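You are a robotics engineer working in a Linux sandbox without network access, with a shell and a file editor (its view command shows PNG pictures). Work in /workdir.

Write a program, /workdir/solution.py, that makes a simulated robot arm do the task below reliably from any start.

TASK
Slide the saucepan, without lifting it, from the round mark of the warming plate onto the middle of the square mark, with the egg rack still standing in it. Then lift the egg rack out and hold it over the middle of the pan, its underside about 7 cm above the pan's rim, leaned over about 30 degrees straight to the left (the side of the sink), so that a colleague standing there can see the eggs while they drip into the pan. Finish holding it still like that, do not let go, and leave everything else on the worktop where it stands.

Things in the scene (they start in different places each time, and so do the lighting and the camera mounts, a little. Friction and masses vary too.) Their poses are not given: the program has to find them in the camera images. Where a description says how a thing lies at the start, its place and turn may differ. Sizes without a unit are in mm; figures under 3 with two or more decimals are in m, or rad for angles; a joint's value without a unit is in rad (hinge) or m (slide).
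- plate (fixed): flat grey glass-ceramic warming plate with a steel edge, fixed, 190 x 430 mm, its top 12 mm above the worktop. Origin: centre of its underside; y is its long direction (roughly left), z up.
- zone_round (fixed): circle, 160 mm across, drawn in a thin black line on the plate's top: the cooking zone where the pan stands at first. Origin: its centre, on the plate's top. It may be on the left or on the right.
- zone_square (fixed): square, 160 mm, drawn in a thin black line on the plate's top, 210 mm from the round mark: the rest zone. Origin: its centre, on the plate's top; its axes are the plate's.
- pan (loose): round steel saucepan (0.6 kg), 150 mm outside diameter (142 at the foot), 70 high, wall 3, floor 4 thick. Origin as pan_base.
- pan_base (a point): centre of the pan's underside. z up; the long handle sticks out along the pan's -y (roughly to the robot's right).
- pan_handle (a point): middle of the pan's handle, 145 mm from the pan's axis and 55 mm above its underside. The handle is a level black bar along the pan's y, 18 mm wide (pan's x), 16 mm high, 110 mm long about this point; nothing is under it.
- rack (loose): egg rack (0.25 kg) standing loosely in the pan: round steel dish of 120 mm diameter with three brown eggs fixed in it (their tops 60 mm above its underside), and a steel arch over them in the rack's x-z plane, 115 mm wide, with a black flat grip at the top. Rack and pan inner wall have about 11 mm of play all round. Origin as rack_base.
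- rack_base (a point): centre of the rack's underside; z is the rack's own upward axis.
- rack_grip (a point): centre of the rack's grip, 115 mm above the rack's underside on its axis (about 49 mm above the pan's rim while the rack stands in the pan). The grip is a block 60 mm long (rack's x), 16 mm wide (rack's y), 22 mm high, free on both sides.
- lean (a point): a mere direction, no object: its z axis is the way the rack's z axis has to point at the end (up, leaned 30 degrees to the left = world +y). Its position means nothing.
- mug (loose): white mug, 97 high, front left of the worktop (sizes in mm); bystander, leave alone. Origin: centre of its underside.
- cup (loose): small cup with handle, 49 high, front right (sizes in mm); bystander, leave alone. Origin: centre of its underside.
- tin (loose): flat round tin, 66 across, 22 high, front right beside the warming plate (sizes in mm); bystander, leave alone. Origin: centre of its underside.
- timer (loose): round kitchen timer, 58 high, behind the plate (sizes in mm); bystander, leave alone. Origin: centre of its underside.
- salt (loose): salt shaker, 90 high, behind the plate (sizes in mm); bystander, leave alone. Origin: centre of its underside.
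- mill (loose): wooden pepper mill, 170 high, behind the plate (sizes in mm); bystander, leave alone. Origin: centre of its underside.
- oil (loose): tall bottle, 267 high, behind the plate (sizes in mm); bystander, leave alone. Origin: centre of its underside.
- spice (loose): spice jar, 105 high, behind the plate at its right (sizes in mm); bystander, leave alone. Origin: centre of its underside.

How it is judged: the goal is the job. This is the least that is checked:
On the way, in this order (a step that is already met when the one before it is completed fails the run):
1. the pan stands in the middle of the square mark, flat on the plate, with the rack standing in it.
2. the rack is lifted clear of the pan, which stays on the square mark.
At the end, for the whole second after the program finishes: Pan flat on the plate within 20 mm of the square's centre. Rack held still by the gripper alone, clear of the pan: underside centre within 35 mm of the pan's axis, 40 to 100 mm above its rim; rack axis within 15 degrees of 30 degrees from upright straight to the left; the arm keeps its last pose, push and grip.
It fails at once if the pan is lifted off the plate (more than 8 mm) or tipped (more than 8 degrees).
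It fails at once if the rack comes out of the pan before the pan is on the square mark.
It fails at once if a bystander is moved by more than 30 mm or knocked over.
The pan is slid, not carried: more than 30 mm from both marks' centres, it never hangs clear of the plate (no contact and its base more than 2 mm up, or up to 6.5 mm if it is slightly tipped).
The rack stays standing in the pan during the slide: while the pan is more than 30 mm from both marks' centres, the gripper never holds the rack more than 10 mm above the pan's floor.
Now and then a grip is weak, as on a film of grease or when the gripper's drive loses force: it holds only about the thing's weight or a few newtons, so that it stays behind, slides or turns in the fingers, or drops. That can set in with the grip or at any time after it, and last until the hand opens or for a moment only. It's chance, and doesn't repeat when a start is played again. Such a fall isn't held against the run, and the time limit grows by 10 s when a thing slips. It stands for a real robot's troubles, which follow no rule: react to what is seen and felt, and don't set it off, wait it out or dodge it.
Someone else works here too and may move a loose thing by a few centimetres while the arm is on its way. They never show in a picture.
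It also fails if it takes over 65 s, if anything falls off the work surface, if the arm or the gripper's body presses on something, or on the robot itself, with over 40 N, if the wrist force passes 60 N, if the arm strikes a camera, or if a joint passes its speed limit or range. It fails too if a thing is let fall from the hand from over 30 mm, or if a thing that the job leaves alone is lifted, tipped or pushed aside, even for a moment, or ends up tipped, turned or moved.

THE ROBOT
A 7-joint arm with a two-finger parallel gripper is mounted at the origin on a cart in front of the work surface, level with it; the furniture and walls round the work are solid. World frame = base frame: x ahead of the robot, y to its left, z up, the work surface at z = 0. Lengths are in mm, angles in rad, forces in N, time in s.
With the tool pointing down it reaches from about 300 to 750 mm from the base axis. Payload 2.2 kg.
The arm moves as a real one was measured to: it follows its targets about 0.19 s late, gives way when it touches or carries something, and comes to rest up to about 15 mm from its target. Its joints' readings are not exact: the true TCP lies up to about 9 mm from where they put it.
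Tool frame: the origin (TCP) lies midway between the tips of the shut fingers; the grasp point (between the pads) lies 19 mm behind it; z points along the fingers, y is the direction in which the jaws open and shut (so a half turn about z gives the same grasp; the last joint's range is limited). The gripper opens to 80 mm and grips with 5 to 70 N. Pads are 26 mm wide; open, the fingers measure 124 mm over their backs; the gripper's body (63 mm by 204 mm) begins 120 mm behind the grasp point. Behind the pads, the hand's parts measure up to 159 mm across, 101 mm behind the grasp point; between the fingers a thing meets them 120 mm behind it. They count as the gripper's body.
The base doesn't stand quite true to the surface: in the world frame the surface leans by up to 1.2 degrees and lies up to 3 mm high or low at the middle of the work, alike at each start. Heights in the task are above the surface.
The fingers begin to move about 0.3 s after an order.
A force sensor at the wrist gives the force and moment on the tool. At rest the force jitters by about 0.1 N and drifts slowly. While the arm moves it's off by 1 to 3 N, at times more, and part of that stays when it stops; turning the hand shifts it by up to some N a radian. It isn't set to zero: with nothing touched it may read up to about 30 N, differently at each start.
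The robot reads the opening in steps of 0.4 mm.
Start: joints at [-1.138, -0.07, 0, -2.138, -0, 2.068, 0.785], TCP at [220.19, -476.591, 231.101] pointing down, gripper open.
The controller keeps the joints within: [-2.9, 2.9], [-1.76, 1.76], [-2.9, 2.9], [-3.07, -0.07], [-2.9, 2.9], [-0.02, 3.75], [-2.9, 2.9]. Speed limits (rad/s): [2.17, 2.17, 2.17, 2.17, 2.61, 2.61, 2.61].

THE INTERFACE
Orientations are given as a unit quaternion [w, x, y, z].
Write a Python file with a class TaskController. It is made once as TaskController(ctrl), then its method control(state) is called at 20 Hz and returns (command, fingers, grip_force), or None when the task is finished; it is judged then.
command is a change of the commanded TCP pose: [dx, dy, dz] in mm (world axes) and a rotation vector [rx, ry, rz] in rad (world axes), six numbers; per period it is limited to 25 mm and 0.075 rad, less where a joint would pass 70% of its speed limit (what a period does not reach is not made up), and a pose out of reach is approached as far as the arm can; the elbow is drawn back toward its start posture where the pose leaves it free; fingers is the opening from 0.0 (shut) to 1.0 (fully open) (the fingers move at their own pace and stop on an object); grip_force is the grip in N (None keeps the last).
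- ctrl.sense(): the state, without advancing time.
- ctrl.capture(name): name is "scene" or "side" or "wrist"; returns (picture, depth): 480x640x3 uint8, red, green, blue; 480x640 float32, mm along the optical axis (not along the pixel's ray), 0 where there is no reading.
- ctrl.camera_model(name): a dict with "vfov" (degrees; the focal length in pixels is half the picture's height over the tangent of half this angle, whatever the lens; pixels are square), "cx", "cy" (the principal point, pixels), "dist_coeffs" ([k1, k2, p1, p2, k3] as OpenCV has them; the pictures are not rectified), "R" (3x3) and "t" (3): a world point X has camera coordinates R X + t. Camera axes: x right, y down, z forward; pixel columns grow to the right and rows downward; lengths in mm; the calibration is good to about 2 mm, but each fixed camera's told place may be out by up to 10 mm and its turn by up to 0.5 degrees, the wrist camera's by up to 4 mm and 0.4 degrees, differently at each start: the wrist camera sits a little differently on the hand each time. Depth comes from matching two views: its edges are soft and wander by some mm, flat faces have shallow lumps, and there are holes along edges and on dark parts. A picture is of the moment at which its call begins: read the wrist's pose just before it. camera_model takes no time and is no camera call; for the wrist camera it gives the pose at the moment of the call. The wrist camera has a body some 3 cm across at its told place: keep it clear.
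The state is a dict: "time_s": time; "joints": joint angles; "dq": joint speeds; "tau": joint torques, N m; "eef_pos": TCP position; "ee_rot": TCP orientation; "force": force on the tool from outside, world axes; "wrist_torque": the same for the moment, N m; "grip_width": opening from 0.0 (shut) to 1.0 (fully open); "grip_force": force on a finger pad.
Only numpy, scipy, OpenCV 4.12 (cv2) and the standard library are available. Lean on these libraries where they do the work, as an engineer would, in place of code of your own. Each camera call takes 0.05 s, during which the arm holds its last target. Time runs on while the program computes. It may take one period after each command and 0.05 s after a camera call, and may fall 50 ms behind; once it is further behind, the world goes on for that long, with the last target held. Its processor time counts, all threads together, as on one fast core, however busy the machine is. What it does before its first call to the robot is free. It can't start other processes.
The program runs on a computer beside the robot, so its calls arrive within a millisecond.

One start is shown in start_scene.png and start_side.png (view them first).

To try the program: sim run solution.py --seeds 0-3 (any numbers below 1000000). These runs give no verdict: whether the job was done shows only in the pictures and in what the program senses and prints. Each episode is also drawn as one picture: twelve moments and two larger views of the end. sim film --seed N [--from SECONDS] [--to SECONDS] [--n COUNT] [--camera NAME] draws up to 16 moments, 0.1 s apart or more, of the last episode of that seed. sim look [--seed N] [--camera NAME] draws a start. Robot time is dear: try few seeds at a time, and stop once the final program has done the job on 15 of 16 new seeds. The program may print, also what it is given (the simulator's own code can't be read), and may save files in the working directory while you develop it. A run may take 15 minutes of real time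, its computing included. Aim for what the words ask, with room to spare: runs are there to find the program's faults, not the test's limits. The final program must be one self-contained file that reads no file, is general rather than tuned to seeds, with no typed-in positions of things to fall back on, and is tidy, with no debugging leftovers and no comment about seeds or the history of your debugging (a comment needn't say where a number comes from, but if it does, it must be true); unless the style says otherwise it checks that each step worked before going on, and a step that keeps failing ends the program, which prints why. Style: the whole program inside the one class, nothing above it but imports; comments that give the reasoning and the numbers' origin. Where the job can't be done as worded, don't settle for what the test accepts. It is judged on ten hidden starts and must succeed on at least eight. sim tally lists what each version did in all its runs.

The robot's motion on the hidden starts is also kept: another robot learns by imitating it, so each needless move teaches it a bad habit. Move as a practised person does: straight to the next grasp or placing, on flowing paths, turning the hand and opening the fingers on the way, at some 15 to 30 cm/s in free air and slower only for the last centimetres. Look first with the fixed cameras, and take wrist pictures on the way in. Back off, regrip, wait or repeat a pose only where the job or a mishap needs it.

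View /workdir/start_scene.png

View /workdir/start_side.png

```bash
cd /workdir; ls -la; sim --help; sim run --help; sim look --help; sim film --help; nproc; python3 -c "import numpy, scipy, cv2; print(numpy.__version__, scipy.__version__, cv2.__version__)"
```

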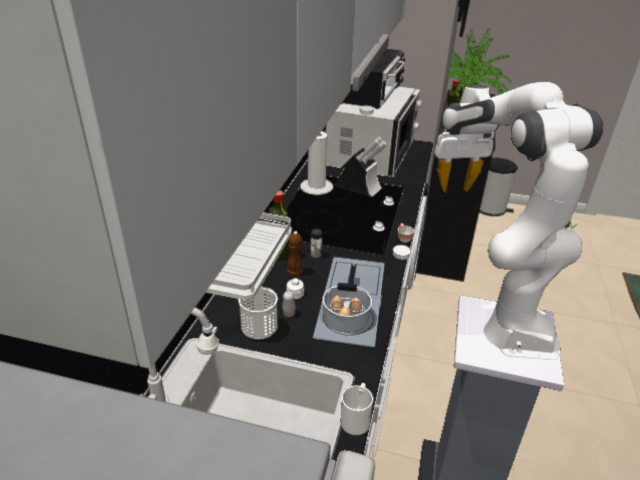

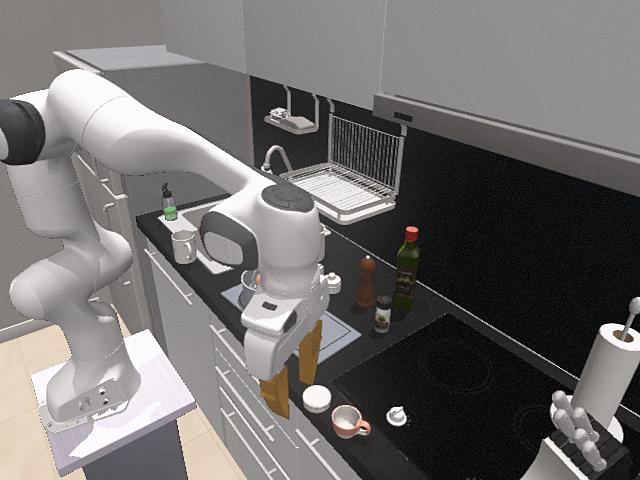

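```text
total 952
drwxr-xr-x  3 agent agent   4096 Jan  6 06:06 .
drwxr-xr-x 23 root  root    4096 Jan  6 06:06 ..
drwxr-xr-x  2 agent agent   4096 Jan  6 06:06 pics
-rw-r--r--  1 agent agent 378834 Jan  1  1970 start_scene.png
-rw-r--r--  1 agent agent 578831 Jan  1  1970 start_side.png
usage: sim [-h] {run,look,film,tally} ...

positional arguments:
  {run,look,film,tally}

options:
  -h, --help            show this help message and exit
usage: sim run [-h] [--seeds SEEDS] [--film] program

positional arguments:
  program

options:
  -h, --help     show this help message and exit
  --seeds SEEDS
  --film
usage: sim look [-h] [--seed SEED] [--camera CAMERA]

options:
  -h, --help       show this help message and exit
  --seed SEED
  --camera CAMERA
usage: sim film [-h] [--seed SEED] [--from START] [--to STOP] [--n N]
                [--camera CAMERA]

options:
  -h, --help       show this help message and exit
  --seed SEED
  --from START
  --to STOP
  --n N
  --camera CAMERA
4
2.3.5 1.16.1 4.12.0
```

```bash
cd /workdir; mkdir -p dev; cat > dev/grab.py <<'E'
import numpy as np, pickle, time, os
class TaskController:
    def __init__(s, ctrl): s.c=ctrl
    def control(s, st):
        d={'st':st}
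        for n in ('scene','side','wrist'):
            d[n]=(s.c.camera_model(n),)+tuple(s.c.capture(n))
        k=len([f for f in os.listdir('/workdir/dev') if f.startswith('g')and f.endswith('pkl')])
        pickle.dump(d,open(f'/workdir/dev/g{k}.pkl','wb'))
        if k==0:
            print(st)
            for n in ('scene','side','wrist'): print(n,d[n][0])
        return None
E
sim run dev/grab.py --seeds 0-5; ls dev pics
```

```text
seed 0: ran (1.45 s)
  peaks (forces smoothed over 0.04 s; joint_speed as a share of its limit): {'wrist_N': 0.07, 'joint_speed': 0.0}
seed 1: ran (1.45 s)
  peaks (forces smoothed over 0.04 s; joint_speed as a share of its limit): {'wrist_N': 0.07, 'joint_speed': 0.0}
seed 2: ran (1.45 s)
  peaks (forces smoothed over 0.04 s; joint_speed as a share of its limit): {'wrist_N': 0.07, 'joint_speed': 0.0}
  printed:
    {'time_s': 0.0, 'joints': array([-1.13797989e+00, -7.00828968e-02,  1.08814697e-05, -2.14054623e+00,
           -1.06223692e-05,  2.06767439e+00,  7.85003238e-01]), 'dq': array([ 0.00074601,  0.0003883 ,  0.00065245, -0.00186968,  0.00028659,
           -0.00027319,  0.00060626]), 'tau': array([ -0.27065399, -28.04521085,  -0.35184788,  22.98829359,
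             0.56250475,   2.48770412,   0.07492828]), 'eef_pos': array([ 219.73322904, -475.57029883,  229.88372762]), 'ee_rot': array([-7.47053698e-04,  8.42448203e-01, -5.38775539e-01, -1.17748739e-03]), 'force': array([ -0.55180065,  -5.30208597, -20.70950823]), 'wrist_torque': array([ 0.15263249, -0.30116457,  0.07199431]), 'grip_force': 0.0, 'grip_width': 0.9984968944099379}
    scene {'vfov': 49.25060655266389, 'cx': 317.40422760389856, 'cy': 235.21696604783764, 'dist_coeffs': array([0.03327866, 0.        , 0.        , 0.        , 0.        ]), 'R': array([[-0.97156264, -0.23666692, -0.00740377],
           [-0.12668176,  0.54596096, -0.82817774],
           [ 0.20004444, -0.80368862, -0.56041665]]), 't': array([ 577.36032256,  264.51593791, 1644.27582046])}
    side {'vfov': 55.49207755503033, 'cx': 321.9658576684933, 'cy': 233.3111063385486, 'dist_coeffs': array([-0.0168654,  0.       ,  0.       ,  0.       ,  0.       ]), 'R': array([[ 0.78145499, -0.62386704, -0.01086337],
           [-0.29526234, -0.35439544, -0.88725646],
           [ 0.54968014,  0.69655853, -0.46114853]]), 't': array([-475.81251734,  412.27601213, 1101.63694184])}
    wrist {'vfov': 60.82809463264413, 'cx': 318.443307312167, 'cy': 242.61654152380916, 'dist_coeffs': array([-0.02305764,  0.        ,  0.        ,  0.        ,  0.        ]), 'R': array([[-9.07913370e-01, -4.19157105e-01,  7.96254138e-04],
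           [-4.07826041e-01,  8.83805309e-01,  2.29272973e-01],
           [-9.68051294e-02,  2.07835265e-01, -9.73361839e-01]]), 't': array([-16.10414901, 479.53632446, 540.0112547 ])}
seed 3: ran (1.45 s)
  peaks (forces smoothed over 0.04 s; joint_speed as a share of its limit): {'wrist_N': 0.07, 'joint_speed': 0.0}
seed 4: ran (1.45 s)
  peaks (forces smoothed over 0.04 s; joint_speed as a share of its limit): {'wrist_N': 0.07, 'joint_speed': 0.0}
seed 5: ran (1.45 s)
  peaks (forces smoothed over 0.04 s; joint_speed as a share of its limit): {'wrist_N': 0.07, 'joint_speed': 0.0}
6 run
dev:
g0.pkl
g1.pkl
g2.pkl
g3.pkl
g4.pkl
g5.pkl
grab.py

pics:
```

```bash
cd /workdir; cat > dev/v.py <<'E'
import pickle,cv2,numpy as np
rows=[];r2=[]
for k in range(6):
    d=pickle.load(open(f'dev/g{k}.pkl','rb'))
    for n in ('scene','side','wrist'):
        m=d[n][0]; print(k,n,(-m['R'].T@m['t']).round(0),round(m['vfov'],1))
    m,im,dp=d['scene']
    rows.append(cv2.resize(im[220:380,270:430,::-1],None,fx=3,fy=3,interpolation=cv2.INTER_CUBIC))
    x=dp[220:380,270:430]
    c=cv2.applyColorMap(np.clip((x-1100)/500*255,0,255).astype('u1'),cv2.COLORMAP_JET); c[x==0]=0
    r2.append(cv2.resize(c,None,fx=3,fy=3,interpolation=cv2.INTER_NEAREST))
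cv2.imwrite('dev/a.png',np.vstack([np.hstack(rows[:3]),np.hstack(rows[3:])]))
cv2.imwrite('dev/b.png',np.vstack([np.hstack(r2[:3]),np.hstack(r2[3:])]))
cv2.imwrite('dev/c.png',np.vstack([np.hstack([pickle.load(open(f'dev/g{k}.pkl','rb'))[n][1][...,::-1] for k in (0,1,2)]) for n in ('side','wrist')]))
from scipy.spatial.transform import Rotation as Ro
st=d['st'];R=Ro.from_quat(st['ee_rot'],scalar_first=True).as_matrix();m=d['wrist'][0]
print(R,R.T@(-m['R'].T@m['t']-st['eef_pos']),(m['R']@R))
E
python3 dev/v.py
```

View /workdir/dev/a.png

View /workdir/dev/b.png

View /workdir/dev/c.png

```text
0 scene [ 266. 1314. 1145.] 49.3
0 side [-112. -918.  869.] 55.5
0 wrist [ 233. -543.  416.] 60.8
1 scene [ 272. 1311. 1140.] 49.3
1 side [-136. -920.  849.] 55.5
1 wrist [ 233. -543.  416.] 60.8
2 scene [ 289. 1330. 1139.] 49.3
2 side [-118. -916.  873.] 55.5
2 wrist [ 233. -543.  416.] 60.8
3 scene [ 276. 1326. 1150.] 49.3
3 side [-136. -919.  866.] 55.5
3 wrist [ 233. -543.  416.] 60.8
4 scene [ 280. 1341. 1140.] 49.3
4 side [-109. -926.  861.] 55.5
4 wrist [ 233. -543.  416.] 60.8
5 scene [ 282. 1336. 1164.] 49.3
5 side [-129. -916.  873.] 55.5
5 wrist [ 233. -543.  416.] 60.8
[[ 4.19437209e-01 -9.07783598e-01 -1.16906826e-03]
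 [-9.07780038e-01 -4.19438838e-01  2.54241748e-03]
 [-2.79831752e-03 -5.12766593e-06 -9.99996085e-01]] [  66.16906715   15.94153952 -185.99273844] [[-3.12425358e-04  9.99999631e-01 -8.00510671e-04]
 [-9.73999812e-01 -4.85656748e-04 -2.26548297e-01]
 [-2.26548602e-01  7.08917810e-04  9.73999604e-01]]
```

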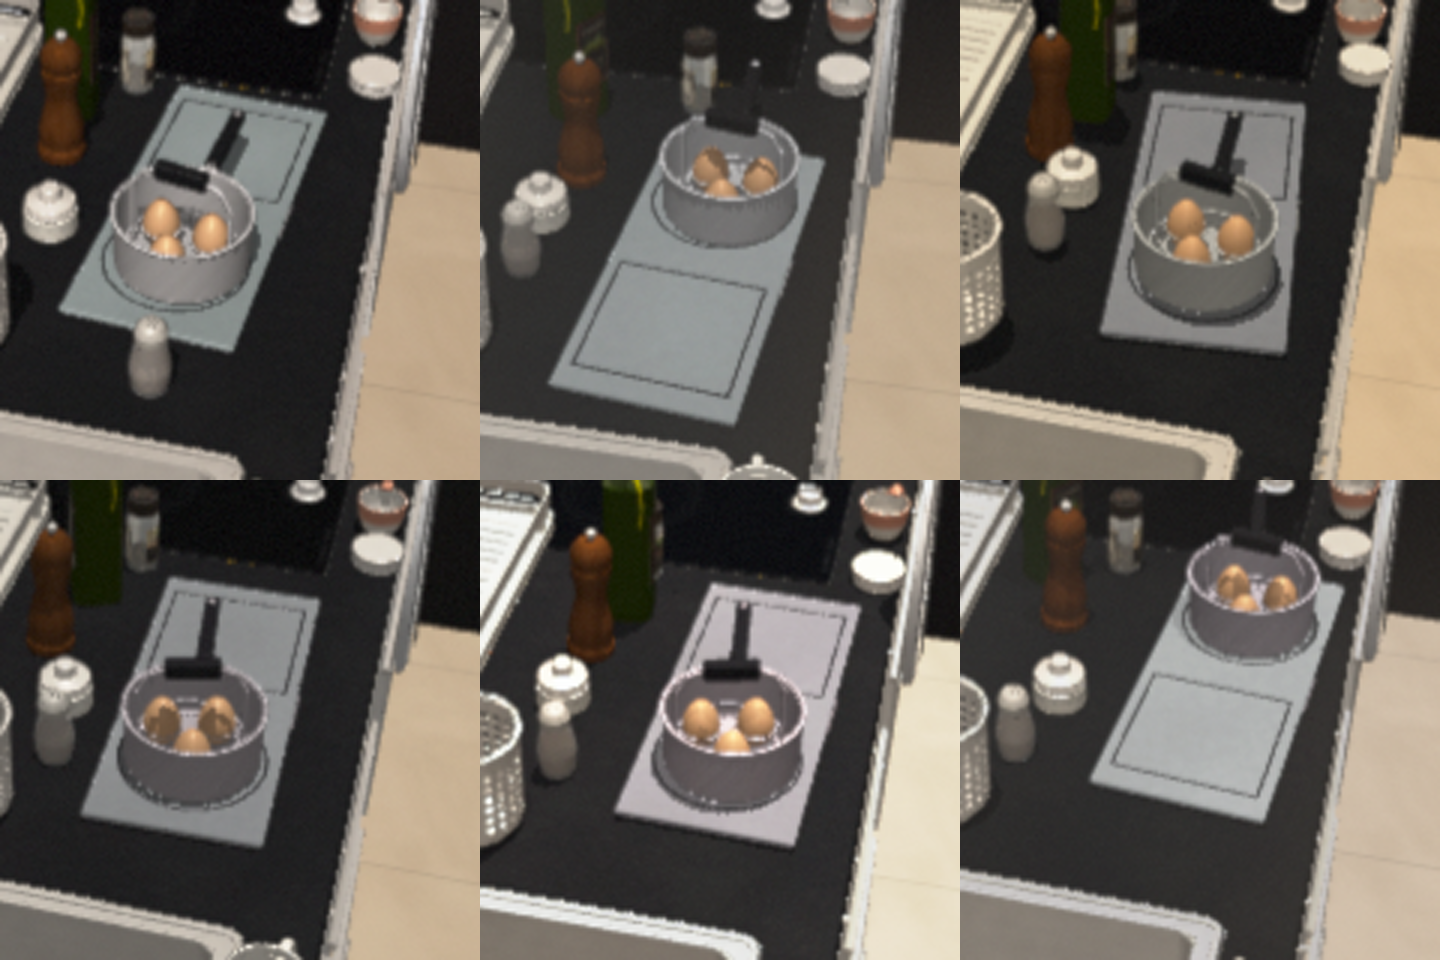

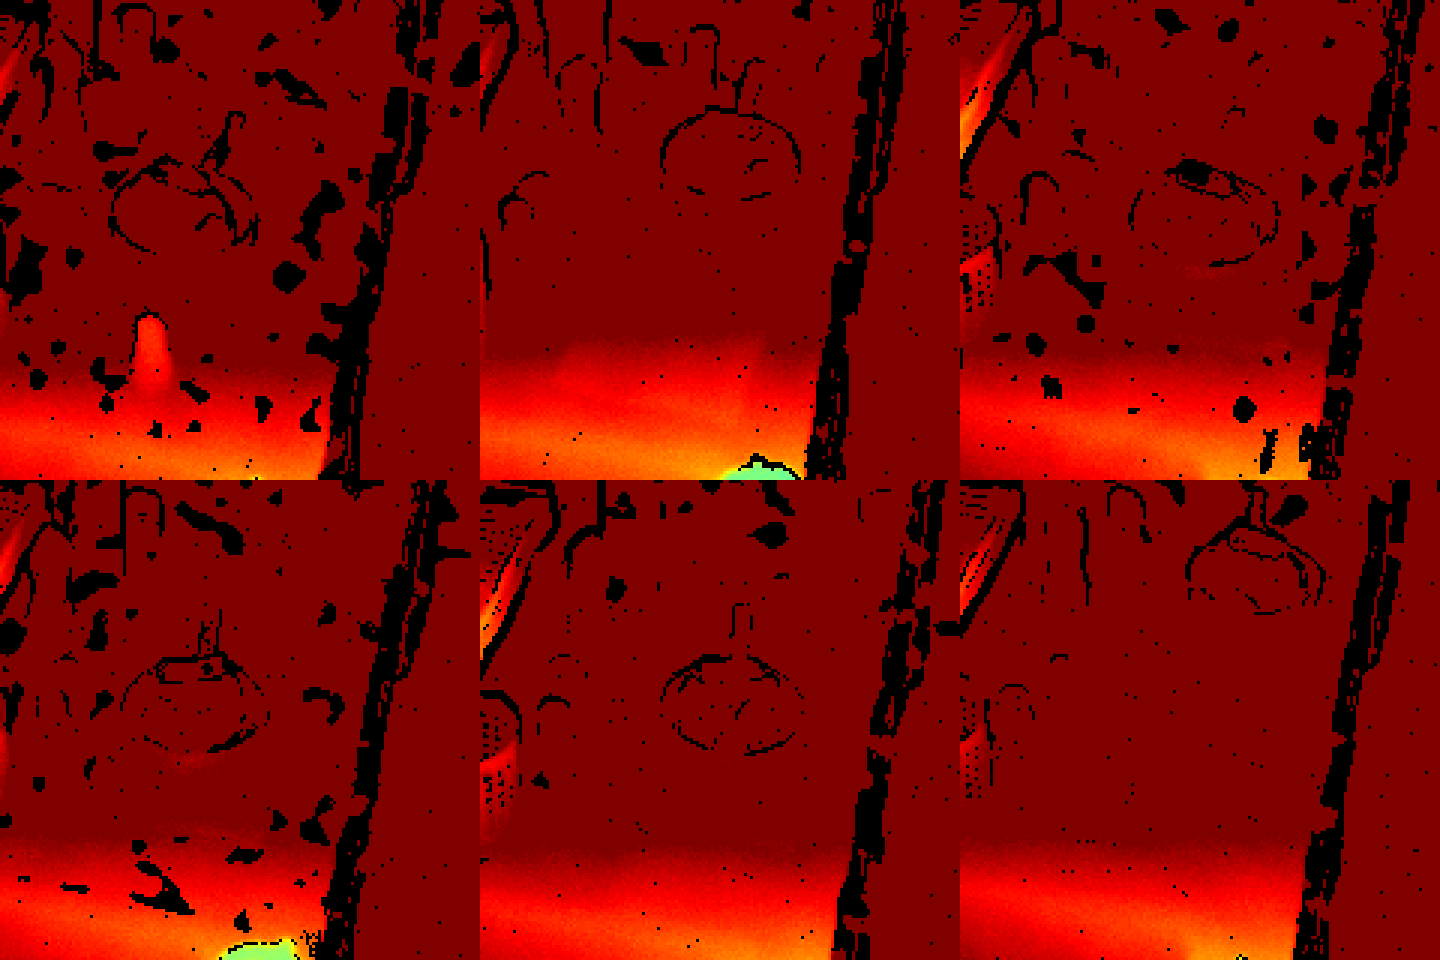

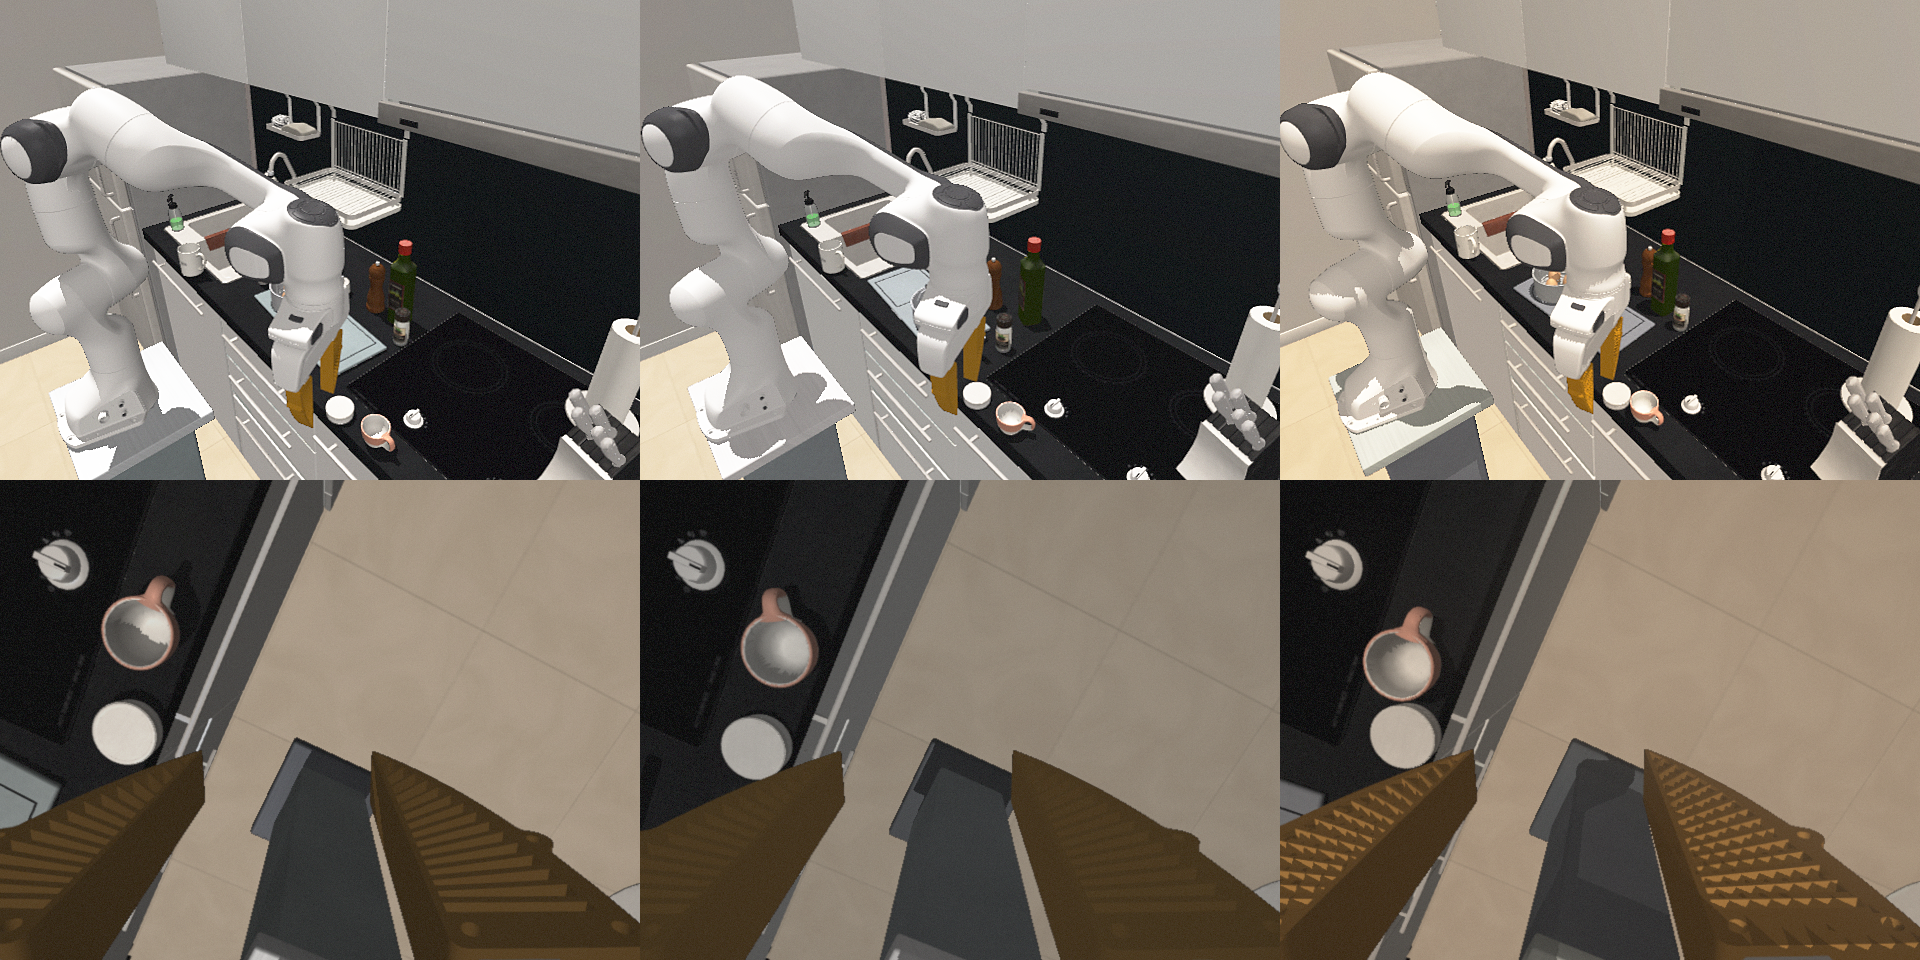

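```bash
cd /workdir; cat > dev/u.py <<'E'
import pickle,cv2,numpy as np
def K(m):
    f=240/np.tan(np.radians(m['vfov'])/2); return np.array([[f,0,m['cx']],[0,f,m['cy']],[0,0,1]])
def cloud(m,dp):
    u,v=np.meshgrid(np.arange(640.),np.arange(480.))
    n=cv2.undistortPoints(np.stack([u,v],-1).reshape(-1,1,2),K(m),m['dist_coeffs']).reshape(480,640,2)
    P=np.dstack([n*dp[...,None],dp]); return (P-m['t'])@m['R']
def proj(m,X):
    c=X@m['R'].T+m['t']; n=c[...,:2]/c[...,2:]; n=n*(1+m['dist_coeffs'][0]*(n**2).sum(-1,keepdims=True))
    k=K(m); return n*k[0,0]+k[:2,2]
def ortho(m,im,z,x0=300,x1=800,y0=-400,y1=400,s=1):
    X,Y=np.meshgrid(np.arange(x1,x0,-s),np.arange(y1,y0,-s),indexing='ij')
    p=proj(m,np.stack([X,Y,np.full(X.shape,z)],-1).astype(float)).astype('f4')
    return cv2.remap(im,p[...,0],p[...,1],cv2.INTER_CUBIC)
E
cat > dev/v.py <<'E'
import sys; sys.path.insert(0,'dev')
from u import *
rows=[]
for k in range(6):
    d=pickle.load(open(f'dev/g{k}.pkl','rb'))
    m,im,dp=d['scene']; P=cloud(m,dp)[dp>0]
    H=np.full((250,400),-30.)
    i=((800-P[:,0])/2).astype(int); j=((400-P[:,1])/2).astype(int); ok=(i>=0)&(i<250)&(j>=0)&(j<400)&(P[:,2]<280)
    np.maximum.at(H,(i[ok],j[ok]),P[ok,2])
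    H=cv2.dilate(H,np.ones((2,2)))
    c=cv2.applyColorMap(np.clip((H+30)/190*255,0,255).astype('u1'),cv2.COLORMAP_TURBO)
    rows.append(np.hstack([ortho(m,im[...,::-1].copy(),12),cv2.resize(c,None,fx=2,fy=2,interpolation=0)]))
cv2.imwrite('dev/a.png',np.vstack(rows[:3]));cv2.imwrite('dev/b.png',np.vstack(rows[3:]))
E
python3 dev/v.py
```

View /workdir/dev/a.png

View /workdir/dev/b.png

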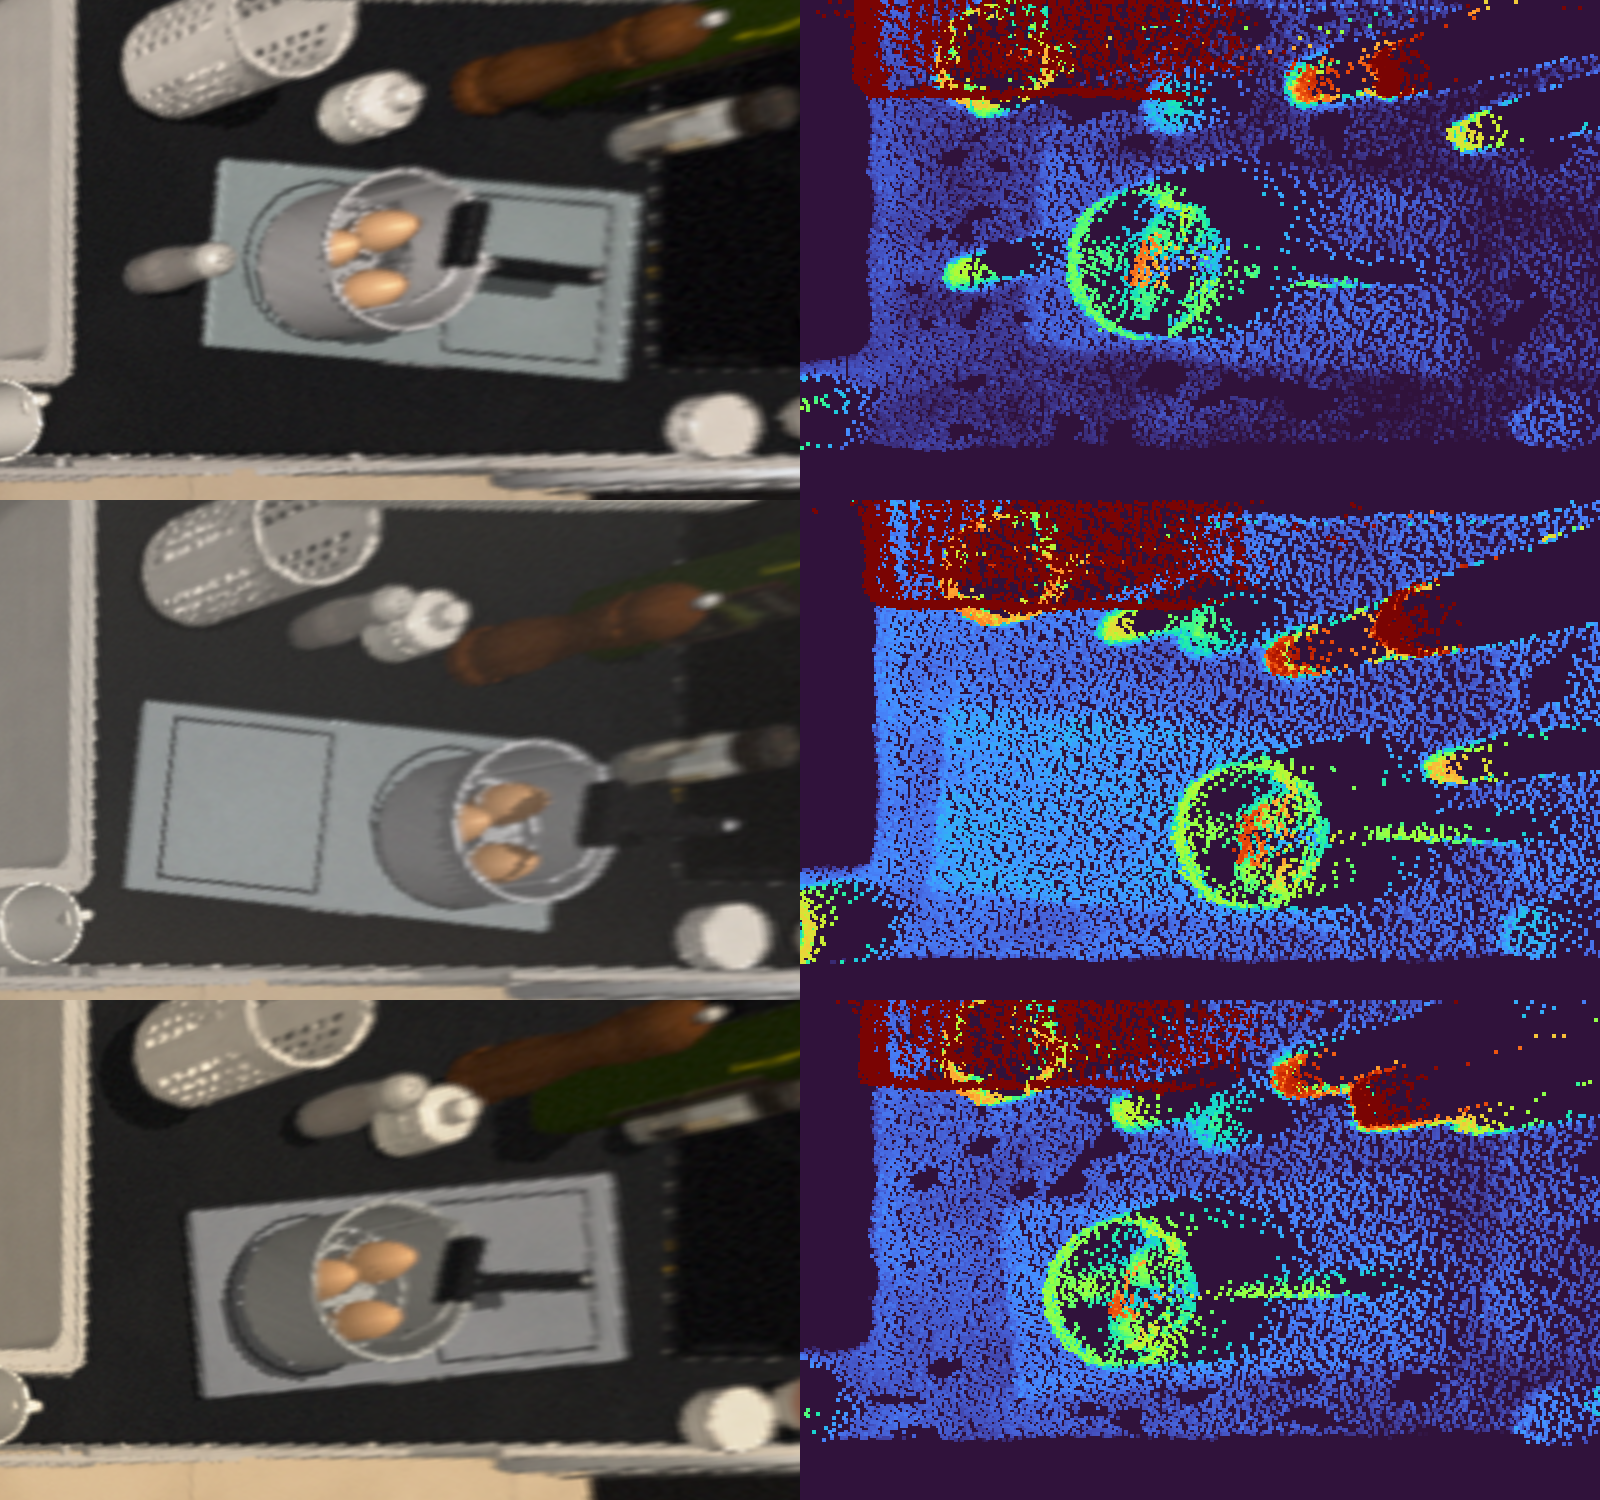

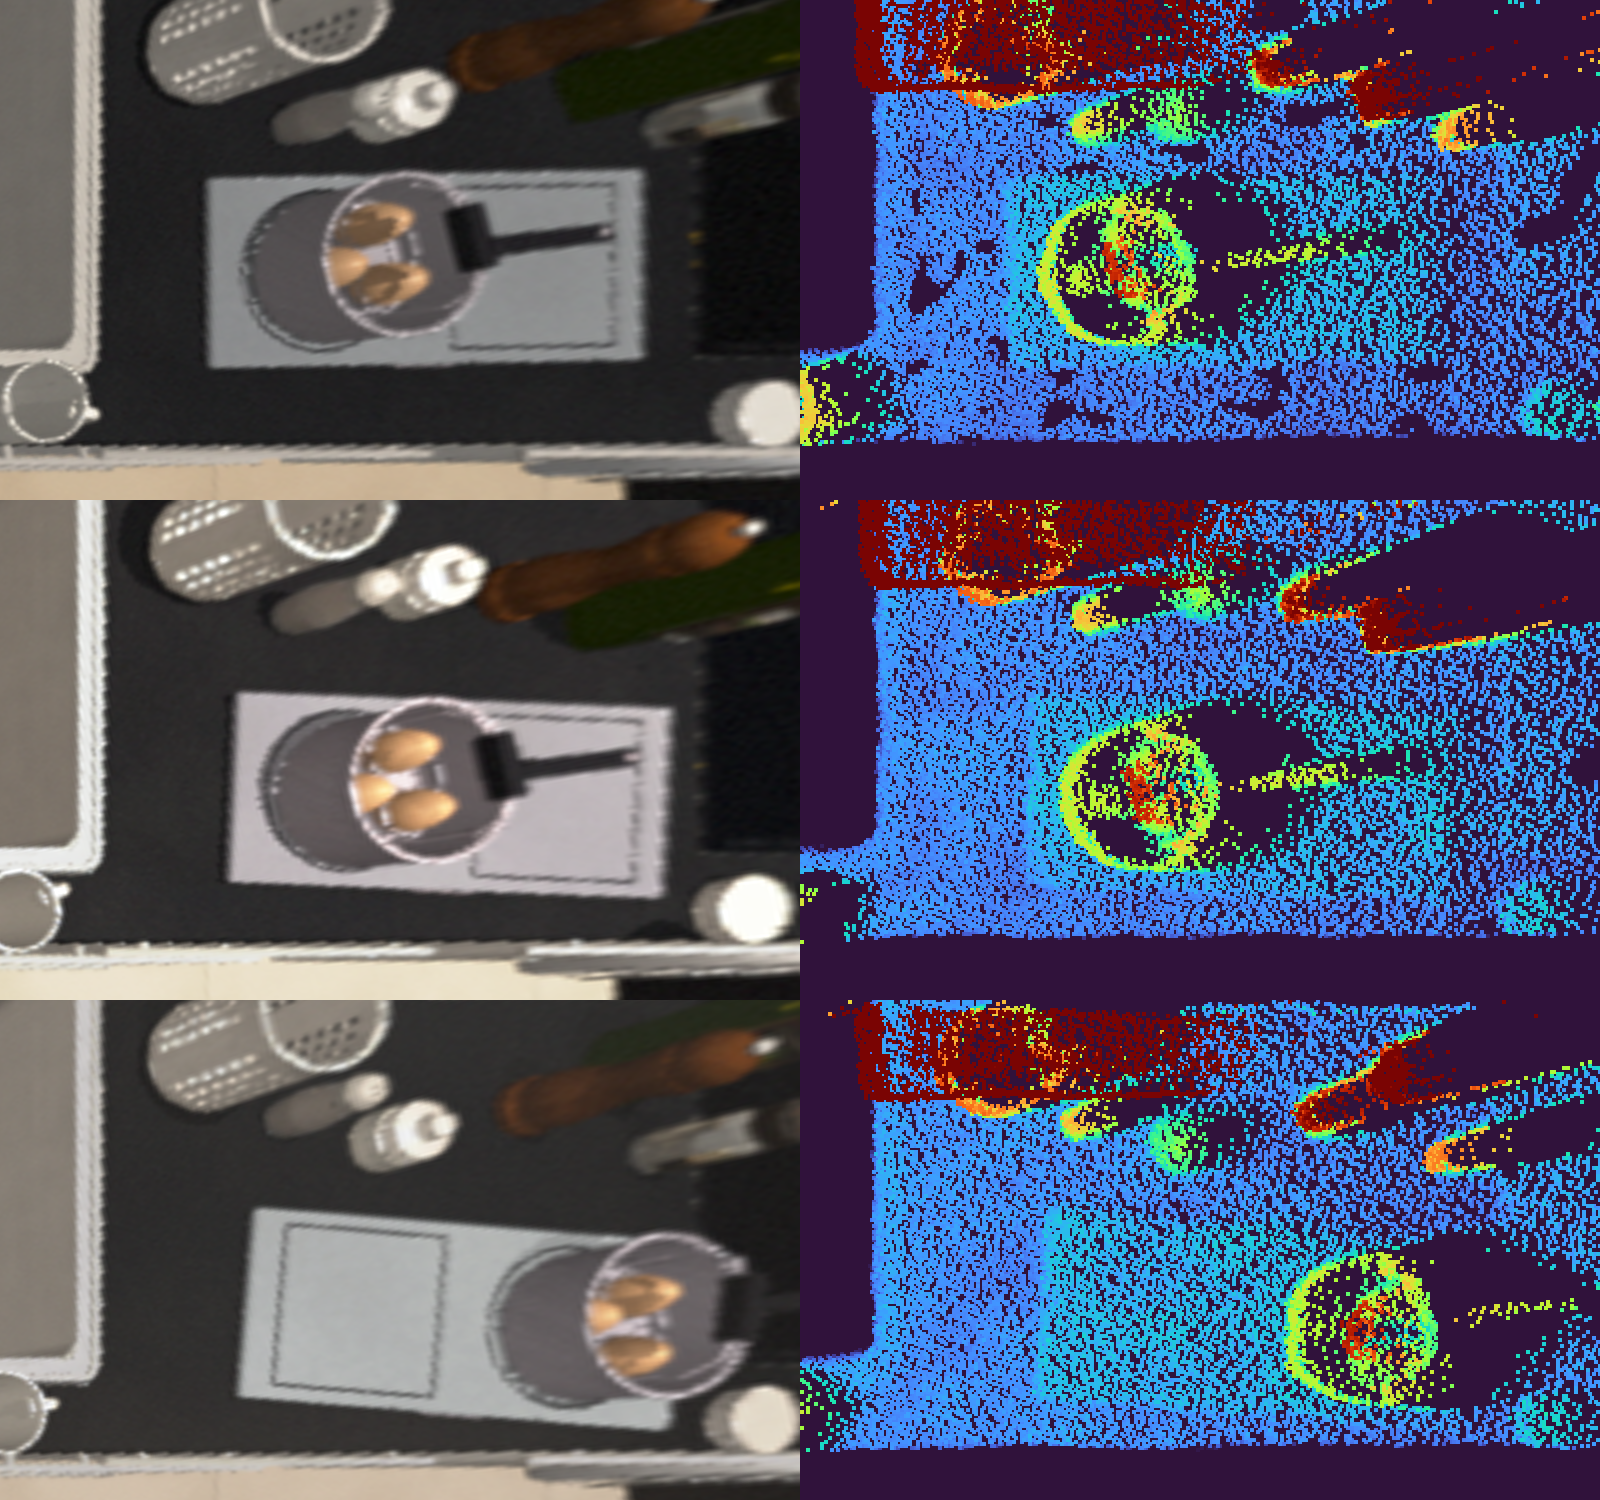

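```bash
cd /workdir; time sim look --seed 6 --camera scene; ls -la pics; sim tally
```

```text
picture: /workdir/pics/look_1.png
total 364
drwxr-xr-x 2 agent agent   4096 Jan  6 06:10 .
drwxr-xr-x 4 agent agent   4096 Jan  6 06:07 ..
-rw-r--r-- 1 agent agent 360849 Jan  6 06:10 look_1.png
version 1, dev/grab.py: 6 runs, on seeds 0-5; peak wrist force 0 N, highest fall 0 mm, largest shift of a thing to be left alone 1 mm
The program as it stands hasn't run.

real	0m12.255s
user	0m0.069s
sys	0m0.019s
```

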